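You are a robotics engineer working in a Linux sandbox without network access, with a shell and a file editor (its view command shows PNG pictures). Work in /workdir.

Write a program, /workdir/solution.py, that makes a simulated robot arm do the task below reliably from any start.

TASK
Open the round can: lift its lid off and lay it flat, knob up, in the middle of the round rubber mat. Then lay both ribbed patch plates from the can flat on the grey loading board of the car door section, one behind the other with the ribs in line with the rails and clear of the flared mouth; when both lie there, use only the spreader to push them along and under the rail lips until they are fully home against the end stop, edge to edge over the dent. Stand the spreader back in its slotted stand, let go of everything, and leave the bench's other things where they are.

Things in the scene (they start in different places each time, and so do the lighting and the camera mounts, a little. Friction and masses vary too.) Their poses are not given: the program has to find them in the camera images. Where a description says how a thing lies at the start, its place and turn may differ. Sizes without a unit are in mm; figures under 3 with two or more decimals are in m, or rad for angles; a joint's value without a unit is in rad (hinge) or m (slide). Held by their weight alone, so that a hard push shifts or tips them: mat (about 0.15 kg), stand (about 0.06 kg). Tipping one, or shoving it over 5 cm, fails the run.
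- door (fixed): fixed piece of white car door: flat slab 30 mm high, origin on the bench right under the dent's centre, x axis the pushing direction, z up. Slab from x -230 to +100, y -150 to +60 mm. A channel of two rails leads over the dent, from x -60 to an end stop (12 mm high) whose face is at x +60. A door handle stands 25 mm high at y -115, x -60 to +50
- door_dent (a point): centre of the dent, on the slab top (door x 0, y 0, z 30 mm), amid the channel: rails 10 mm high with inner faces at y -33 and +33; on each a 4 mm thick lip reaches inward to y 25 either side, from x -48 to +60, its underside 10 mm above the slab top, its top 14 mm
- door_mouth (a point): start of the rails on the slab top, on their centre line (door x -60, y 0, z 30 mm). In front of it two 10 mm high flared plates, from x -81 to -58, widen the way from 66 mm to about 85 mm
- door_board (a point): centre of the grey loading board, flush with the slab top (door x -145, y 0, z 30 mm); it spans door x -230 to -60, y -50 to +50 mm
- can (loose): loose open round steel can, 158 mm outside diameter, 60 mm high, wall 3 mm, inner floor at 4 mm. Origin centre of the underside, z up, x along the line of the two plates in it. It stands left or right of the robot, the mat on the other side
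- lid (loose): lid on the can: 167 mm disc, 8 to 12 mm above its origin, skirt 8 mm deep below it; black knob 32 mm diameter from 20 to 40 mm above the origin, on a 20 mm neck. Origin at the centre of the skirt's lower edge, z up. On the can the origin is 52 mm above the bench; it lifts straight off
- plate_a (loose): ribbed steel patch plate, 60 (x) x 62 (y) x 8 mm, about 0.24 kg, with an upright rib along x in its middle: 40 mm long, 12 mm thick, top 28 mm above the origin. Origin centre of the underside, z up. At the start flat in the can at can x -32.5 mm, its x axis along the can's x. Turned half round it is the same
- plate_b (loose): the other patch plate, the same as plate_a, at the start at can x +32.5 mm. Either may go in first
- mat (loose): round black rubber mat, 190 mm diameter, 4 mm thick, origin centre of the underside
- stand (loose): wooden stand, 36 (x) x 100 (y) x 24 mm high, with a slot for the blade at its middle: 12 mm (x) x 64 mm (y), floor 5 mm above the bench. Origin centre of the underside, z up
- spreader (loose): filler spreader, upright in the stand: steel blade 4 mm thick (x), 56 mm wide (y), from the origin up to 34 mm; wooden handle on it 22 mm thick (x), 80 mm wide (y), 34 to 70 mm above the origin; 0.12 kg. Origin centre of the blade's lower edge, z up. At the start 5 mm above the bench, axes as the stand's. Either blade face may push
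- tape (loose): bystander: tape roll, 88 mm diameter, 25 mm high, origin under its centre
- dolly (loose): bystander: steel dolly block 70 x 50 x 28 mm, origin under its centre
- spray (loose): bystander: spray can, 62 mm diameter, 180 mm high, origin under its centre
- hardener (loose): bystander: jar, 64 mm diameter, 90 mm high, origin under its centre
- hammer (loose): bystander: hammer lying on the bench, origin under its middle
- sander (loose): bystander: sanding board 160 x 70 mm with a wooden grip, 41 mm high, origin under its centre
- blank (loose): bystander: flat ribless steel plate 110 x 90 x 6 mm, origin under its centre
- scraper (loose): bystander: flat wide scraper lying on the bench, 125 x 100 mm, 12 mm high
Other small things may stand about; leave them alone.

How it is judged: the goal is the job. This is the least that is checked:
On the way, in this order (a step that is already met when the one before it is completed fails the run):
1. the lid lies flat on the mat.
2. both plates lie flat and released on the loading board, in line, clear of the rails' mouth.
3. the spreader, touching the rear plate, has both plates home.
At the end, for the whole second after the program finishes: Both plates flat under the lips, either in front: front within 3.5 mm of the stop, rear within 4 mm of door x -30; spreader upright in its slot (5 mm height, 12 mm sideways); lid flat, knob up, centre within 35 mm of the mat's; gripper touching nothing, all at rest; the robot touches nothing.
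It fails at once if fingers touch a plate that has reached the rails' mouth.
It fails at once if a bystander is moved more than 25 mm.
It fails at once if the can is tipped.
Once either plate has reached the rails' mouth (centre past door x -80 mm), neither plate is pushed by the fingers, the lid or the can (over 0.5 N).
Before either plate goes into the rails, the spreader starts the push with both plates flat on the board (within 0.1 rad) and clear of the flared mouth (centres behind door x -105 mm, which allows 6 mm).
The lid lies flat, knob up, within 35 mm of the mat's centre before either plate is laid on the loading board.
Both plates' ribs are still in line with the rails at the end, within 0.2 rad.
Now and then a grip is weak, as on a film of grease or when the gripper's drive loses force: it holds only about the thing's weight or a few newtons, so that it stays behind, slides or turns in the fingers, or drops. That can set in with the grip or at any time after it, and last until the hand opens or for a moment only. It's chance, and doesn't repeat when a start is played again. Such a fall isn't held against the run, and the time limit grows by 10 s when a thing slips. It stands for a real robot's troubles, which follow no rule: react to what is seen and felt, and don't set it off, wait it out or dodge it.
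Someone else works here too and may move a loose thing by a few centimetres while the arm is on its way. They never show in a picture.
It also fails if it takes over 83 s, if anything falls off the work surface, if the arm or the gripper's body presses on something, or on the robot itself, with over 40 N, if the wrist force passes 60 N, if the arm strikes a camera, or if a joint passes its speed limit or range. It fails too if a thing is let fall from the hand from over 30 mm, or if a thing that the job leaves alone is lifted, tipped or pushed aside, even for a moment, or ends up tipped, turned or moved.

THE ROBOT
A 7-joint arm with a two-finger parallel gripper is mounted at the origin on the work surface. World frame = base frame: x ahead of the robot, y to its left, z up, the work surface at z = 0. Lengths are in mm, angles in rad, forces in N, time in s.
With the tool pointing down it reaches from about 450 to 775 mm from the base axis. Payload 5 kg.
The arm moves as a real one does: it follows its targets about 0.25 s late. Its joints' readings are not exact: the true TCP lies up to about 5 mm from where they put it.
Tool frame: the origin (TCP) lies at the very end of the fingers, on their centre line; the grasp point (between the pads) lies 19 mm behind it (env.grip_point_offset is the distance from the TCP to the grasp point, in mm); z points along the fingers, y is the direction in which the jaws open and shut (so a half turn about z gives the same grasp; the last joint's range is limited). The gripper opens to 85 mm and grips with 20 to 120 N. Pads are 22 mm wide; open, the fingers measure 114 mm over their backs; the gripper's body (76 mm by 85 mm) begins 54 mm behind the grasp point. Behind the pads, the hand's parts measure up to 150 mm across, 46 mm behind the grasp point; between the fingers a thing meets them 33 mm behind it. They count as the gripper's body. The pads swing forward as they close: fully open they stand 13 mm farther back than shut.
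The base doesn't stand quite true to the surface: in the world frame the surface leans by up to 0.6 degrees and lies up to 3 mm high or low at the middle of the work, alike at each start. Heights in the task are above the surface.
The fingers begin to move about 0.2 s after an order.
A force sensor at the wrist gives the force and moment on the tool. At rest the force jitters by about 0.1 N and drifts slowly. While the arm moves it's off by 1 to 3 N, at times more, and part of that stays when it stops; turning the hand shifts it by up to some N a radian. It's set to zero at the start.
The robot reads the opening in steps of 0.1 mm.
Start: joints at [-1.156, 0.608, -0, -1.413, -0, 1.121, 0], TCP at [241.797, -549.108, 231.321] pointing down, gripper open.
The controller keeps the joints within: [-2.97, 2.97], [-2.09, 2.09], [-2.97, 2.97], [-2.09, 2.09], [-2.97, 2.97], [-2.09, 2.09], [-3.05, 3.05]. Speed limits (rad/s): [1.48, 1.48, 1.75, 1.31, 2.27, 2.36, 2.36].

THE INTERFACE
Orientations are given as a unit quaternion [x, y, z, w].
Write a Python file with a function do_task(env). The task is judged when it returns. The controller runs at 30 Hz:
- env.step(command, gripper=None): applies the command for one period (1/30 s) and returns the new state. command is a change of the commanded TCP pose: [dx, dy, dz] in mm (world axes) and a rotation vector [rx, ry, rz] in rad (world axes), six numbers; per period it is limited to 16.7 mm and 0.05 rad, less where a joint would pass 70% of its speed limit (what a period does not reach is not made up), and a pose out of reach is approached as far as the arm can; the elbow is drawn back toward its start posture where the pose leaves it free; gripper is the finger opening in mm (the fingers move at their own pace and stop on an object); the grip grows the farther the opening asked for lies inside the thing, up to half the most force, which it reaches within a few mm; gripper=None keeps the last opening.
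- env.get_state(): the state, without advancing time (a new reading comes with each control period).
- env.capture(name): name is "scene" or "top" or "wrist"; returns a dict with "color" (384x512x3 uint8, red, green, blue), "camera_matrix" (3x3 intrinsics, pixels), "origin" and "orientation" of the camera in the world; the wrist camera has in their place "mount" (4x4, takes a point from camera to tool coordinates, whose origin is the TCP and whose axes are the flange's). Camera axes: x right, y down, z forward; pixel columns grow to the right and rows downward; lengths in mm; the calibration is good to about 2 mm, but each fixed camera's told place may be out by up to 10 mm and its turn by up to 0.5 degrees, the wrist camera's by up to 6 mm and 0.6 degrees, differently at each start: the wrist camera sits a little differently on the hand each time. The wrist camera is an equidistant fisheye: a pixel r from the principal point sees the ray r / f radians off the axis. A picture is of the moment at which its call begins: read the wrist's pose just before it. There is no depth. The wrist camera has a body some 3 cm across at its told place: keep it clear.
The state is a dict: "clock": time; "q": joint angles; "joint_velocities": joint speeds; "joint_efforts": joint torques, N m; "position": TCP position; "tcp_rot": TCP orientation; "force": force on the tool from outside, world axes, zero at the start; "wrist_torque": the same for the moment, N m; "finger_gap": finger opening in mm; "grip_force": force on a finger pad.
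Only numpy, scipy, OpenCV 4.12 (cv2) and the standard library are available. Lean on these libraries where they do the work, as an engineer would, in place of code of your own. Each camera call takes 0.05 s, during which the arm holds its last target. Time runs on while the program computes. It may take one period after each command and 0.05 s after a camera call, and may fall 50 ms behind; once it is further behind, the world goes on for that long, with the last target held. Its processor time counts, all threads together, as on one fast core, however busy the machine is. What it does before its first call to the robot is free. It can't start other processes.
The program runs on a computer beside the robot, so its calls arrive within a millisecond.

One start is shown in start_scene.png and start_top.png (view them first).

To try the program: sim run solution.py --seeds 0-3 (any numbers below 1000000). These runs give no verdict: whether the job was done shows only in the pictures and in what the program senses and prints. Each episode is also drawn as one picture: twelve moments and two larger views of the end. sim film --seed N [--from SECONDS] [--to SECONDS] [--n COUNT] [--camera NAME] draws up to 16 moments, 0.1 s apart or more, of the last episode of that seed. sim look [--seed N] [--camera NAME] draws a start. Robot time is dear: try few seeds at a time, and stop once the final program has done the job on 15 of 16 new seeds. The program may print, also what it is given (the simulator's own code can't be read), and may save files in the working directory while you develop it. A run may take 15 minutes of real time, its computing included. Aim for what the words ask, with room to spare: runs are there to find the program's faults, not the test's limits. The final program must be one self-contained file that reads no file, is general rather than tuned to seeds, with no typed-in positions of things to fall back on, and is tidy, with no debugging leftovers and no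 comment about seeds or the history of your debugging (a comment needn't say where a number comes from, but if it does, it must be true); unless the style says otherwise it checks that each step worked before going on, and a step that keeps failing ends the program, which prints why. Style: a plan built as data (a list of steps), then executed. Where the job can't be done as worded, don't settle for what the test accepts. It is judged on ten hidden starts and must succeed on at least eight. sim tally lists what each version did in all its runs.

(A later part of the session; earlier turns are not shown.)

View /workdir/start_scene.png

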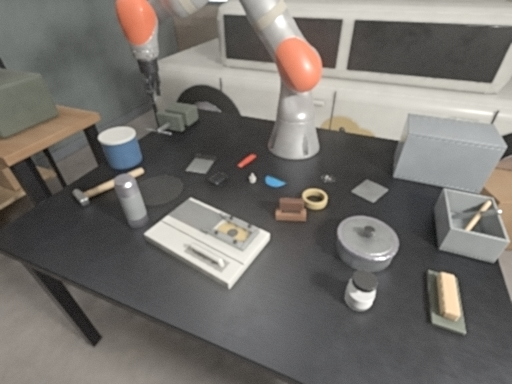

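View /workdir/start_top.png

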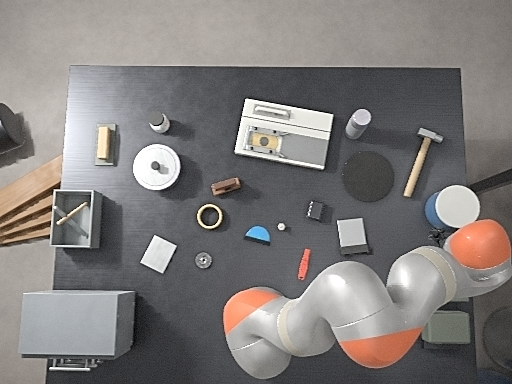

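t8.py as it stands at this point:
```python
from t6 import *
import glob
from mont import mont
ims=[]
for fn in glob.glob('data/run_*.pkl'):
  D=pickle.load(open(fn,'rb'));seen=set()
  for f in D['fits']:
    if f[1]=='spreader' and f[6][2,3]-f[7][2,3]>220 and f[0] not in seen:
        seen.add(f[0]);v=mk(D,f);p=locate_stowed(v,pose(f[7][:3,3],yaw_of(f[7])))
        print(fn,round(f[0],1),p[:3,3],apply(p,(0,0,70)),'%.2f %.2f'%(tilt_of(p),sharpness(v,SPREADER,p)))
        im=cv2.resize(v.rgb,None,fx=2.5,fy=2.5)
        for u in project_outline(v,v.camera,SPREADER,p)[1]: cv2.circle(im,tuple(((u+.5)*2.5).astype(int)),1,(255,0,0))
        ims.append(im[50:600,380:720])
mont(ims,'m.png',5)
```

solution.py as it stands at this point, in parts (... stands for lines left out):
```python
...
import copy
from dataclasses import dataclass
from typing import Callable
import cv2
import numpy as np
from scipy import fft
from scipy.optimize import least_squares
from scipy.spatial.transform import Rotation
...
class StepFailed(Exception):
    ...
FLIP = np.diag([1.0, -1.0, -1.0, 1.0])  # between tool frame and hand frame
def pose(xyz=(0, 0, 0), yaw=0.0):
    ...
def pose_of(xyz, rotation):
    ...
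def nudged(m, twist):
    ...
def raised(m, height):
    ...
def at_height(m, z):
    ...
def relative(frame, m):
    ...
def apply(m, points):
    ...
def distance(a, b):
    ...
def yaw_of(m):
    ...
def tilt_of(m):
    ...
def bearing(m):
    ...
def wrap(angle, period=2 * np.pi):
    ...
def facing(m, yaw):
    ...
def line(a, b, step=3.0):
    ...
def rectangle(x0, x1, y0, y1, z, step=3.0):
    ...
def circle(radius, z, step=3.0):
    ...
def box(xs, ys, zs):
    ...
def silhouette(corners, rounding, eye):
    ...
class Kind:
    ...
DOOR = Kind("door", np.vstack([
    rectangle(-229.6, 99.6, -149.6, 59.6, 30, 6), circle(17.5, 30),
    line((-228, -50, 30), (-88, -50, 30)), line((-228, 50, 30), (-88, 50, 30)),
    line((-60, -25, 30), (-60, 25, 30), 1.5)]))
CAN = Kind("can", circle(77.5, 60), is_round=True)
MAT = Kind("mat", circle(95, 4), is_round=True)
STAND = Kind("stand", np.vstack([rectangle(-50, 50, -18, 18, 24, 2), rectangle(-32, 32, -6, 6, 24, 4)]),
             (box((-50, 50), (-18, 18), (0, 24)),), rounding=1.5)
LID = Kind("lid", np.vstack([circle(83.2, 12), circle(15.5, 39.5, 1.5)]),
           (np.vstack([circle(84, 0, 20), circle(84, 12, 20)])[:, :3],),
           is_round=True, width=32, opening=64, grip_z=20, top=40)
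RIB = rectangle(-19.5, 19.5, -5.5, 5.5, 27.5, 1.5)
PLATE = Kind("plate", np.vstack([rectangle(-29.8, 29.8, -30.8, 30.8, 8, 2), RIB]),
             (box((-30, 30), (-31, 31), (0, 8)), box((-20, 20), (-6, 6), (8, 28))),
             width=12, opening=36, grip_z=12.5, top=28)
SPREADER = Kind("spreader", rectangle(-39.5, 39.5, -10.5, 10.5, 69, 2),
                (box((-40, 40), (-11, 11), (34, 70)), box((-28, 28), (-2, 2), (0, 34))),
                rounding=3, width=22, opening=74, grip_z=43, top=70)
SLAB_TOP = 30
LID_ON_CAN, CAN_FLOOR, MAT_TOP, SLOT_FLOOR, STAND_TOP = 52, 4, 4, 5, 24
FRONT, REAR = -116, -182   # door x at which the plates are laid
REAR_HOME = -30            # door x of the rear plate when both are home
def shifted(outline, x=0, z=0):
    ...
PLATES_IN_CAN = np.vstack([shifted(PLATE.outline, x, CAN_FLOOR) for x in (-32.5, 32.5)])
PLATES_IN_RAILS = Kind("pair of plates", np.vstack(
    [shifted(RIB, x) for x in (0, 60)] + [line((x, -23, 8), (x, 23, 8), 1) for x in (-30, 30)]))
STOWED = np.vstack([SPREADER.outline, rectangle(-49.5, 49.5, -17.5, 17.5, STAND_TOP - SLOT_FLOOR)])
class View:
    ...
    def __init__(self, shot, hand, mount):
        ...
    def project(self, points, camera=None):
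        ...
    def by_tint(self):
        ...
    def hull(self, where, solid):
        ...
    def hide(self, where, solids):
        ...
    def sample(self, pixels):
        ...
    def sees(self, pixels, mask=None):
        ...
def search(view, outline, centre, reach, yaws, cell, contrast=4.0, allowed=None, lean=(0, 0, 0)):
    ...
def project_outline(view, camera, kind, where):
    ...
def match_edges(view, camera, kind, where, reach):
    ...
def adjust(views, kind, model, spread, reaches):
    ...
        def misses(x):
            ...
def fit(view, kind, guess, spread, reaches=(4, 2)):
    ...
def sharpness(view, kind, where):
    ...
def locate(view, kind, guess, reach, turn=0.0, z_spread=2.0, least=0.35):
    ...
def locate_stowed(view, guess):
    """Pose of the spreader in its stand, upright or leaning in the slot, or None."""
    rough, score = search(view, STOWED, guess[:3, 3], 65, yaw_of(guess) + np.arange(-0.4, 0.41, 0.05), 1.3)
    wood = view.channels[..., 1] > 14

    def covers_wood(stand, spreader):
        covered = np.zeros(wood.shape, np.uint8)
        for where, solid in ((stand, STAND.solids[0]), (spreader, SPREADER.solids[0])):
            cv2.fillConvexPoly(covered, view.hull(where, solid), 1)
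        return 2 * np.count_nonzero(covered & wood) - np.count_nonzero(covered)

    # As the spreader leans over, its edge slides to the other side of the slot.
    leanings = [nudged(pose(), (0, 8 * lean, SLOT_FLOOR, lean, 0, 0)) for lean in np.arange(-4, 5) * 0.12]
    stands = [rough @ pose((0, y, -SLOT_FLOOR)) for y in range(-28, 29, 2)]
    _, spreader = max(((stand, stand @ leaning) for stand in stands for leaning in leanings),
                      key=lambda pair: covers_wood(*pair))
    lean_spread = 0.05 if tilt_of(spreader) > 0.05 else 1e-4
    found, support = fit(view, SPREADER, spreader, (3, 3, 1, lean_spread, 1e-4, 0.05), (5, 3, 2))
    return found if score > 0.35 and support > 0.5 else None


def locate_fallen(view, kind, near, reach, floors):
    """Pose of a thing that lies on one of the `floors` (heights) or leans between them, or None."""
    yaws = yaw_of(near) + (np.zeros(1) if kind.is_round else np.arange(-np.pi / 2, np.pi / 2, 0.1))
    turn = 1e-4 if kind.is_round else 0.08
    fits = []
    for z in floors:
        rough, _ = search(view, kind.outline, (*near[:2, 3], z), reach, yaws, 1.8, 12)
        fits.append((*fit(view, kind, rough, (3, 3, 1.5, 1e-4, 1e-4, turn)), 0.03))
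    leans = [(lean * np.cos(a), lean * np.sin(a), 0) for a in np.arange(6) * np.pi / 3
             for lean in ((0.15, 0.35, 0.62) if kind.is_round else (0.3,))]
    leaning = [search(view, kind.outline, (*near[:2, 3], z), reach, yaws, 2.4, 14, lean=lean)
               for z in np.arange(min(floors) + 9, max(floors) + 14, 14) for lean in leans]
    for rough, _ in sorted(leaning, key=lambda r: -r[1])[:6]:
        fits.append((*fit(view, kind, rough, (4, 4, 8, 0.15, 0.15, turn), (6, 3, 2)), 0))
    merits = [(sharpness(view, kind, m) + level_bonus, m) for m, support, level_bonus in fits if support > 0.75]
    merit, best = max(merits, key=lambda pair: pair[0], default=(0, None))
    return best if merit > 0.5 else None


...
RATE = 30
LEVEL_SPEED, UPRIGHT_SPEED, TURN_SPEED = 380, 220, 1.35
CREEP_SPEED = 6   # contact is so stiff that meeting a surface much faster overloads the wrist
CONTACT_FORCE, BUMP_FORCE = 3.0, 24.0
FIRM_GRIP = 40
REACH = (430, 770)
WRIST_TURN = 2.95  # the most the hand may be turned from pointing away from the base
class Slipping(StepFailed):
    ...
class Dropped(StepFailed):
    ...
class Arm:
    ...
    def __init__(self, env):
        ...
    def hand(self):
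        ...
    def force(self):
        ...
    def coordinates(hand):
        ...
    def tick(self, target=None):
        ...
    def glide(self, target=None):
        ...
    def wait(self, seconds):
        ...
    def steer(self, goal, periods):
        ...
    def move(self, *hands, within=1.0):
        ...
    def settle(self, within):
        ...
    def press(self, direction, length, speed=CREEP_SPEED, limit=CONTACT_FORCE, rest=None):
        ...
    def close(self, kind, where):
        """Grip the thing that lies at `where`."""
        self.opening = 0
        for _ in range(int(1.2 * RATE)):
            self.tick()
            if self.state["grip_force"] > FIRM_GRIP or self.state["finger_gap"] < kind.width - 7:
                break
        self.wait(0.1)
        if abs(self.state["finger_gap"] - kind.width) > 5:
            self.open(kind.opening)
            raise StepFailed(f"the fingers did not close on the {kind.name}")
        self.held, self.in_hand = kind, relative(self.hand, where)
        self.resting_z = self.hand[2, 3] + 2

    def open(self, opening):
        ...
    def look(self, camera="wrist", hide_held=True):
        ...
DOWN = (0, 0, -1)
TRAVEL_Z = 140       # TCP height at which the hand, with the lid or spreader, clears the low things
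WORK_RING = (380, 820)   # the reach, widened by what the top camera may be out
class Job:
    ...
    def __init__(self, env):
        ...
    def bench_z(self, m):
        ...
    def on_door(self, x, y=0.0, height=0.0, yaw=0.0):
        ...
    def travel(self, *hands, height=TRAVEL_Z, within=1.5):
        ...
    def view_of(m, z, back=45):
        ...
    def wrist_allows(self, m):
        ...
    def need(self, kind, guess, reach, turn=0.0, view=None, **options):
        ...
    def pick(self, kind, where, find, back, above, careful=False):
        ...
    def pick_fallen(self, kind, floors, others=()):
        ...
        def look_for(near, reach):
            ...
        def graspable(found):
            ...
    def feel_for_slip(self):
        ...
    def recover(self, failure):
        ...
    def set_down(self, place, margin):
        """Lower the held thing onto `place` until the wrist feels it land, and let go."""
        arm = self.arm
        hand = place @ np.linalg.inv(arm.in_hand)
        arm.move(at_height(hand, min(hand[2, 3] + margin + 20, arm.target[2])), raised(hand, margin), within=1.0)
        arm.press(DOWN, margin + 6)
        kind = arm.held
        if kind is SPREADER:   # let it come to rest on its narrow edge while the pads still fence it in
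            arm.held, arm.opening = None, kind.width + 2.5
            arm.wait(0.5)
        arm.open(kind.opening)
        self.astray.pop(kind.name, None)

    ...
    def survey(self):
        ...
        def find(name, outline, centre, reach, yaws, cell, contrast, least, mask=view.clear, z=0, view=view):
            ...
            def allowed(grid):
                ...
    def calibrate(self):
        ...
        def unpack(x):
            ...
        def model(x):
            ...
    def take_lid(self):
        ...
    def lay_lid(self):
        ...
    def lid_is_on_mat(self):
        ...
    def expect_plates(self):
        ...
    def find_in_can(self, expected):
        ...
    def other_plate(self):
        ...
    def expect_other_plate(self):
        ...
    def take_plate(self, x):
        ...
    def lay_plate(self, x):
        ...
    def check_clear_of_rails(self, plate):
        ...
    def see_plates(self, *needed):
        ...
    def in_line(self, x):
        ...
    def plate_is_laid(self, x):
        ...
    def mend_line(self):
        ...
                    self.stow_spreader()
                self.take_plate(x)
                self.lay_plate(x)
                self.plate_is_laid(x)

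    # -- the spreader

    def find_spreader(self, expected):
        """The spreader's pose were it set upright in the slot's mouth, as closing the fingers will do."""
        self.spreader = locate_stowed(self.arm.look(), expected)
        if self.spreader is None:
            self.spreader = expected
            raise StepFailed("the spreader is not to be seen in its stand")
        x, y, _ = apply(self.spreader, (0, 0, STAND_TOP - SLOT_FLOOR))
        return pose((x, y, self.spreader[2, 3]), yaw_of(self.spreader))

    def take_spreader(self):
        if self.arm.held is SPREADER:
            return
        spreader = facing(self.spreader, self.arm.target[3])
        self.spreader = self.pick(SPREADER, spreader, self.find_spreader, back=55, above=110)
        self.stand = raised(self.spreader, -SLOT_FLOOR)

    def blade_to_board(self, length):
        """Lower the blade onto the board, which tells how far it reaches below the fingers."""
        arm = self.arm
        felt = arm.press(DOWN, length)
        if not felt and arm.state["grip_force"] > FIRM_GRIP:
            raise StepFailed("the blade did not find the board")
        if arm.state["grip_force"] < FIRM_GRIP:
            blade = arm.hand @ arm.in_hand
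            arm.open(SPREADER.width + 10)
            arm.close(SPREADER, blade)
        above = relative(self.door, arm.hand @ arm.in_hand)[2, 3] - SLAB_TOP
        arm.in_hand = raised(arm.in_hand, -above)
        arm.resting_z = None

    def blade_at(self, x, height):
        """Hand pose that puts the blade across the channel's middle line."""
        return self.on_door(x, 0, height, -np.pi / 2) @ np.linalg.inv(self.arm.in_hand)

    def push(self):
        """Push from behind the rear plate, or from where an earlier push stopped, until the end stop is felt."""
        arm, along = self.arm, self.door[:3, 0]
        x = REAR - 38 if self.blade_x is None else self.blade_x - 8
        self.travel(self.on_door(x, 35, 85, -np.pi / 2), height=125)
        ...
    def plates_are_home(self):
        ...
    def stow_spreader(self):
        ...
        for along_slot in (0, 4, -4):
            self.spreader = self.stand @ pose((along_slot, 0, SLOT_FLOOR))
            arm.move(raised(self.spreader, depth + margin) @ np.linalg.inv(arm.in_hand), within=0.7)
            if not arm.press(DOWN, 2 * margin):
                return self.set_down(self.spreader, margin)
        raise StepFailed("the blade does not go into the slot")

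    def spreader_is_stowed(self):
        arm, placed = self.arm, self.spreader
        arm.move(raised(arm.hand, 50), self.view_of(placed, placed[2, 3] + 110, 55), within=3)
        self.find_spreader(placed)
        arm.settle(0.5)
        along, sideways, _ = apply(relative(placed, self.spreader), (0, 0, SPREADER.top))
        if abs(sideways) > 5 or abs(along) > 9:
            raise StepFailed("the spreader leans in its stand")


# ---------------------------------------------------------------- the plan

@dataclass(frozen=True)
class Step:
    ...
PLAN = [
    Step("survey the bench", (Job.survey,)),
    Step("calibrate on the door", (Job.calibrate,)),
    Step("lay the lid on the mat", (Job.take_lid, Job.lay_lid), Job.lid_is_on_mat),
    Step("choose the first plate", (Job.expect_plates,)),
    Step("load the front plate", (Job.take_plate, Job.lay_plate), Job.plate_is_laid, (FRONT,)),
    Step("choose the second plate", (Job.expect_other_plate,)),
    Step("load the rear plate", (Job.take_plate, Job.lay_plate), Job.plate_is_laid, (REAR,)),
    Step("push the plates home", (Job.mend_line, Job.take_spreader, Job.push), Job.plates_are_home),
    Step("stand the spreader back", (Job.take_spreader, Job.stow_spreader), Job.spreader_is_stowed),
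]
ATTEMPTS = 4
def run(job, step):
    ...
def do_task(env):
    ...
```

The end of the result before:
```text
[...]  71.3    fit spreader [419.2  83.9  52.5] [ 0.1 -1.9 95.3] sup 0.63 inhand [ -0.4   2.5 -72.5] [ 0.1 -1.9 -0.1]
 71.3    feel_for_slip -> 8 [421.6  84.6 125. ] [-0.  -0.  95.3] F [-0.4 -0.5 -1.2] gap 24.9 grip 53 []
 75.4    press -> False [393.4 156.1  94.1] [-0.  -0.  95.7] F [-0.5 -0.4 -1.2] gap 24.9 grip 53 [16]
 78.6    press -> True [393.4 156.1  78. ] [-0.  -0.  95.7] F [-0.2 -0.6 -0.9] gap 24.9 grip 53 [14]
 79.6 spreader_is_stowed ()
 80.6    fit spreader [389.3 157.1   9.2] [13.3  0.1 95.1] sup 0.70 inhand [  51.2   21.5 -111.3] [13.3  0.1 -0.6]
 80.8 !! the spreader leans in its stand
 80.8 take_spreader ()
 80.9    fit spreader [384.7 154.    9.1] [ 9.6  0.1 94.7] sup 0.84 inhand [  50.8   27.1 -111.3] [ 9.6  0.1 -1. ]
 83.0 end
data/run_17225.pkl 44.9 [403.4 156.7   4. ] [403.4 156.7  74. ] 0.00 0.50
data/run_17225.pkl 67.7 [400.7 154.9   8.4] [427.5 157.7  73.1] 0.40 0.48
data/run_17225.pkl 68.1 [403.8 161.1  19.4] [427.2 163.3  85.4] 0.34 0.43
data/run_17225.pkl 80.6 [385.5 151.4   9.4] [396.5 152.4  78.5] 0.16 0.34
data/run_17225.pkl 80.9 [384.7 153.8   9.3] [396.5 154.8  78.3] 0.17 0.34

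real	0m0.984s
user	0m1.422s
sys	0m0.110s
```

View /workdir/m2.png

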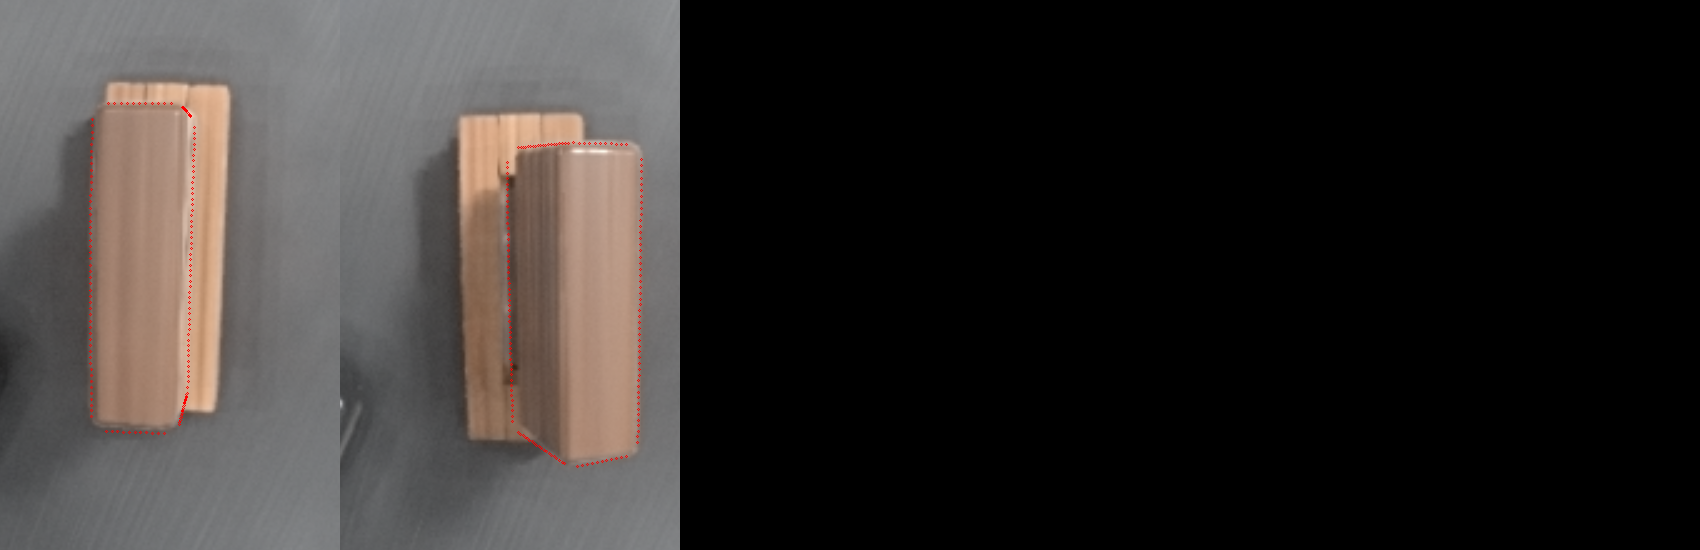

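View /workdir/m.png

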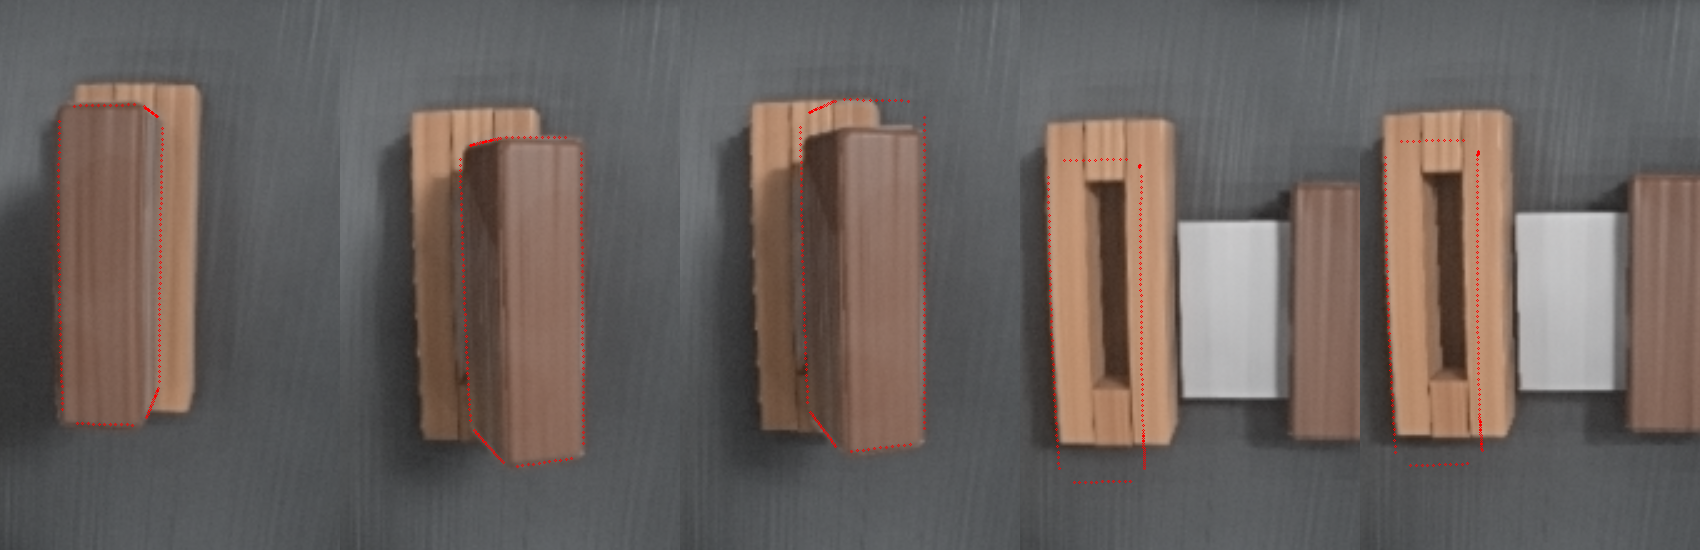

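```bash
cd /workdir; python3 - <<'E'
s=open('solution.py').read()
def rep(a,b,n=1):
    global s
    assert s.count(a)==n,(a,s.count(a))
    s=s.replace(a,b)
def between(a,b,new):
    global s
    i=s.index(a);j=s.index(b,i);s=s[:i]+new+s[j:]
between("    # As the spreader leans over","def locate_fallen",'''    # Wherever in the slot its edge is, the spreader stands upright or leans on one rim or the other.
    play, depth = 4, STAND_TOP - SLOT_FLOOR
    seats = [nudged(pose(), (0, y, SLOT_FLOOR, lean, 0, 0)) for y in range(-play, play + 1, 2)
             for lean in {0, (y + play) / depth, (y - play) / depth}]
    stands = [rough @ pose((0, y, -SLOT_FLOOR)) for y in np.arange(-27, 28, 1.5)]
    _, spreader = max(((stand, stand @ seat) for stand in stands for seat in seats),
                      key=lambda pair: covers_wood(*pair))
    leans = tilt_of(spreader) > 0.05
    found, support = fit(view, SPREADER, spreader, (3, 3, 0.3, 0.05 if leans else 1e-4, 1e-4, 0.05), (5, 3, 2))
    if score < 0.35 or support < 0.5:
        return None
    return spreader if leans else found


''')
between("    def find_spreader","    def take_spreader",'''    def find_spreader(self, expected):
        """The spreader in its stand; if it leans, it is first nudged upright."""
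        arm = self.arm
        for _ in range(3):
            found = locate_stowed(arm.look(), at_height(expected, self.bench_z(expected) + SLOT_FLOOR))
            if found is None:
                raise StepFailed("the spreader is not to be seen in its stand")
            if tilt_of(found) < 0.05:
                return found
            print("the spreader leans in its stand: nudging it upright")
            upright = pose(found[:3, 3], yaw_of(found))
            astride = pose(apply(found, (0, 0, 25)), yaw_of(found))
            arm.opening = 85
            over = at_height(astride, upright[2, 3] + 95)
            arm.move(over, over, at_height(astride, upright[2, 3] + SPREADER.grip_z), within=8)
            arm.move(raised(upright, SPREADER.grip_z), within=2)
            for opening in np.linspace(85, SPREADER.width + 8, RATE // 2):
                arm.opening = opening
                arm.glide()
            self.let_stand()
            self.back_off(upright)
        raise StepFailed("the spreader will not stay upright")

    def let_stand(self):
        """Let the spreader come to rest on its narrow edge while the pads fence it in, then open."""
        arm = self.arm
        arm.held, arm.opening = None, SPREADER.width + 2.5
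        arm.wait(0.55)
        arm.open(SPREADER.opening)

    def back_off(self, spreader):
        self.arm.move(raised(self.arm.hand, 50), self.view_of(spreader, spreader[2, 3] + 110, 55), within=2)

''')
between("        kind = arm.held\n        if kind is SPREADER","        self.astray.pop",'''        kind = arm.held
        if kind is SPREADER:
            self.let_stand()
        else:
            arm.open(kind.opening)
''')
between("    def spreader_is_stowed","# ------",'''    def spreader_is_stowed(self):
        self.back_off(self.spreader)
        self.spreader = self.find_spreader(self.spreader)
        if distance(self.spreader, self.stand) > 10:
            raise StepFailed("the spreader is not in the slot")
        self.arm.settle(0.5)


''')
rep('''abs(self.state["finger_gap"] - kind.width) > 5:''','''not -4.5 < self.state["finger_gap"] - kind.width < 1.5:''')
open('solution.py','w').write(s)
E
cp keep_19324.pkl data/run_19324.pkl; python3 t8.py; (cat solution.py hooks.py; cat <<'E'
INJECT=[]
_sd=Job.set_down;_once=[1]
def _crooked(self,place,margin):
    if self.arm.held is SPREADER and _once:
        _once.pop();place=nudged(place,(0,1,0,.12,0,0))
    _sd(self,place,margin)
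Job.set_down=_crooked
E
) > dev.py; rm data/run_*; sim run dev.py --seeds 16; grep -v "search\|fit plate" data/run_*.txt | cut -c1-150 | sed -n '/take_spreader/,$p'; python3 t8.py
```

View /workdir/m.png

```text
data/run_19324.pkl 45.2 [442.4 -93.9  10.7] [442.4 -93.9  80.7] 0.00 0.47
data/run_19324.pkl 70.4 [437.3 -95.   10.8] [463.9 -84.5  74.6] 0.42 0.46
data/run_17225.pkl 44.9 [403.5 156.8   4.8] [403.5 156.8  74.8] 0.00 0.50
data/run_17225.pkl 67.7 [398.7 155.9   8.6] [427.1 158.9  72.4] 0.42 0.38
data/run_17225.pkl 68.1 [398.5 160.1  15.1] [427.  162.8  78.9] 0.42 0.35
data/run_17225.pkl 80.6 [395.6 158.2   9.2] [395.6 158.2  79.2] 0.00 0.38
data/run_17225.pkl 80.9 [395.8 155.1   9. ] [395.8 155.1  79. ] 0.00 0.36
seed 16: stopped at 83.00 s: out of time (83.0 s, 0.21 s of it while the program computed)
  peaks (forces smoothed over 0.04 s; joint_speed as a share of its limit): {'wrist_N': 18.62, 'joint_speed': 0.69}; upsets: ['mat was moved 20 mm at 1.0 s']
  printed:
    the spreader leans in its stand: nudging it upright
    the spreader leans in its stand: nudging it upright
    stand the spreader back: the arm cannot reach the pose
    the spreader leans in its stand: nudging it upright
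    the spreader leans in its stand: nudging it upright
    tag 17062 t=83.0
seed 16 drawn, picture: /workdir/pics/film_23_16.png
1 run
 42.6 take_spreader ()
 45.2    fit spreader [430.7  65.9  11.1] [-0.   0.  92.3] sup 0.81 inhand [  57.     3.8 -109.8] [-0.   0.   0.7]
 47.1    close -> None [430.7  65.9  54.2] [-0.   0.  92.3] F [-1.5  0.7 11. ] gap 20.9 grip 58 []
 47.1 push ()
 49.3    fit spreader [630.1 -55.   75. ] [ 0.  -0.3 -3.2] sup 0.89 inhand [  0.7   0.  -46. ] [ 0.  -0.3 -0.1]
 49.3    fit spreader [630.2 -55.   73.4] [-0.  -0.7 -3. ] sup 1.00 inhand [  0.8   0.  -47.6] [-0.  -0.8  0.1]
 49.3    fit spreader [630.3 -55.   72.7] [-0.1 -1.1 -2.9] sup 1.00 inhand [  0.9   0.1 -48.3] [-0.1 -1.1  0.2]
 49.3    fit spreader [630.1 -55.   72.4] [-0.1 -1.  -2.9] sup 1.00 inhand [  0.7   0.  -48.5] [-0.1 -1.   0.2]
 49.3    fit spreader [626.3 -54.1  65.4] [-0.1  1.9 -2.8] sup 0.87 inhand [ -3.1   0.7 -55.6] [-0.1  1.9  0.3]
 49.3    feel_for_slip -> 4.909458328592862 [629.4 -55.  121. ] [-0.   0.  -3.1] F [ 0.4  0.3 -0.9] gap 20.9 grip 59 []
 51.3    press -> True [664.7 -57.3  81. ] [-0.   0.  -3.6] F [ 0.2  0.3 -0.7] gap 20.9 grip 59 [np.float64(12.909458328592862)]
 55.7    press -> False [674.2  95.6  84.7] [-0.   0.  -3.6] F [ 0.1 -0.6 -0.6] gap 20.9 grip 59 [155, 42, 10]
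 56.7    press -> True [674.6 101.6  84.7] [-0.   0.  -3.6] F [ 0.3 -0.6 -1.1] gap 20.9 grip 59 [9, 10, 10]
 56.9 plates_are_home ()
 57.9    fit pair of plates [677.7 133.2  36.4] [-0.   0.  86.5] sup 0.88 inhand [ 57.3  -6.8 -89.8] [ 0.   0.  90.1]
 57.9 take_spreader ()
 57.9 stow_spreader ()
 60.6    fit stand [431.6  66.5   6.2] [-0.   0.  92.6] sup 1.00 inhand [  81.    -0.5 -118.7] [-0.  -0.   0.2]
 60.6    fit spreader [434.5 -12.4  80.4] [-0.1 -0.6 92.3] sup 1.00 inhand [  2.   -0.3 -44.5] [-0.1 -0.6 -0. ]
 60.6    fit spreader [434.5 -11.9  80.6] [-0.1 -1.  92.3] sup 1.00 inhand [  2.4  -0.3 -44.3] [-0.1 -1.  -0. ]
 60.6    fit spreader [434.2 -15.   76. ] [ 0.   1.3 92.5] sup 1.00 inhand [ -0.6   0.1 -48.9] [0.  1.3 0.1]
 60.6    fit spreader [434.2 -15.1  75.4] [ 0.   1.3 92.5] sup 1.00 inhand [ -0.8   0.1 -49.5] [0.  1.3 0.2]
 60.6    fit spreader [433.3 -15.4  62.5] [-0.   0.5 92.4] sup 0.75 inhand [ -1.    1.  -62.4] [-0.   0.5  0.1]
 60.6    feel_for_slip -> 3.5 [434.3 -14.3 124.9] [ 0.  -0.  92.3] F [ 0.2  1.  -1. ] gap 20.9 grip 59 []
 63.3    press -> False [431.3  64.5  72.2] [-0.   0.  92.6] F [ 0.1  0.8 -0.8] gap 20.9 grip 59 [7.0]
 65.4    press -> True [435.7  64.7  54.3] [ 6.7  0.  92.6] F [ 0.1  0.9 -0.8] gap 20.9 grip 59 [9.5]
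 66.5 spreader_is_stowed ()
 67.5    fit spreader [422.5  65.9  12.5] [28.1 -1.4 92.5] sup 0.69 inhand [  53.4    9.2 -108.1] [28.1 -1.4 -0.1]
 71.5    fit spreader [404.2  65.5  10.7] [23.2 -0.1 89.9] sup 0.92 inhand [  52.3   26.1 -109.6] [23.3 -0.1  0.2]
 77.2 !! the arm cannot reach the pose
 77.2 take_spreader ()
 78.1    fit spreader [404.1  65.6  10.8] [23.2 -0.1 90. ] sup 0.93 inhand [  54.2   26.9 -108.5] [23.  -0.2 -2.5]
 82.2    fit spreader [384.2  66.8  10.6] [23.3 -1.2 89.5] sup 0.93 inhand [  52.8   45.1 -109.5] [23.  -1.2 -0.2]
 83.0 end
data/run_17062.pkl 45.2 [430.6  65.8  11.1] [430.6  65.8  81.1] 0.00 0.55
data/run_17062.pkl 67.5 [425.9  66.   12.5] [454.5  65.8  76.4] 0.42 0.43
data/run_17062.pkl 71.5 [403.3  66.9  10.7] [431.9  66.8  74.6] 0.42 0.56
data/run_17062.pkl 78.1 [403.2  67.   10.8] [431.9  66.9  74.6] 0.42 0.56
data/run_17062.pkl 82.2 [382.6  67.7  10.6] [411.1  66.1  74.5] 0.42 0.47
```

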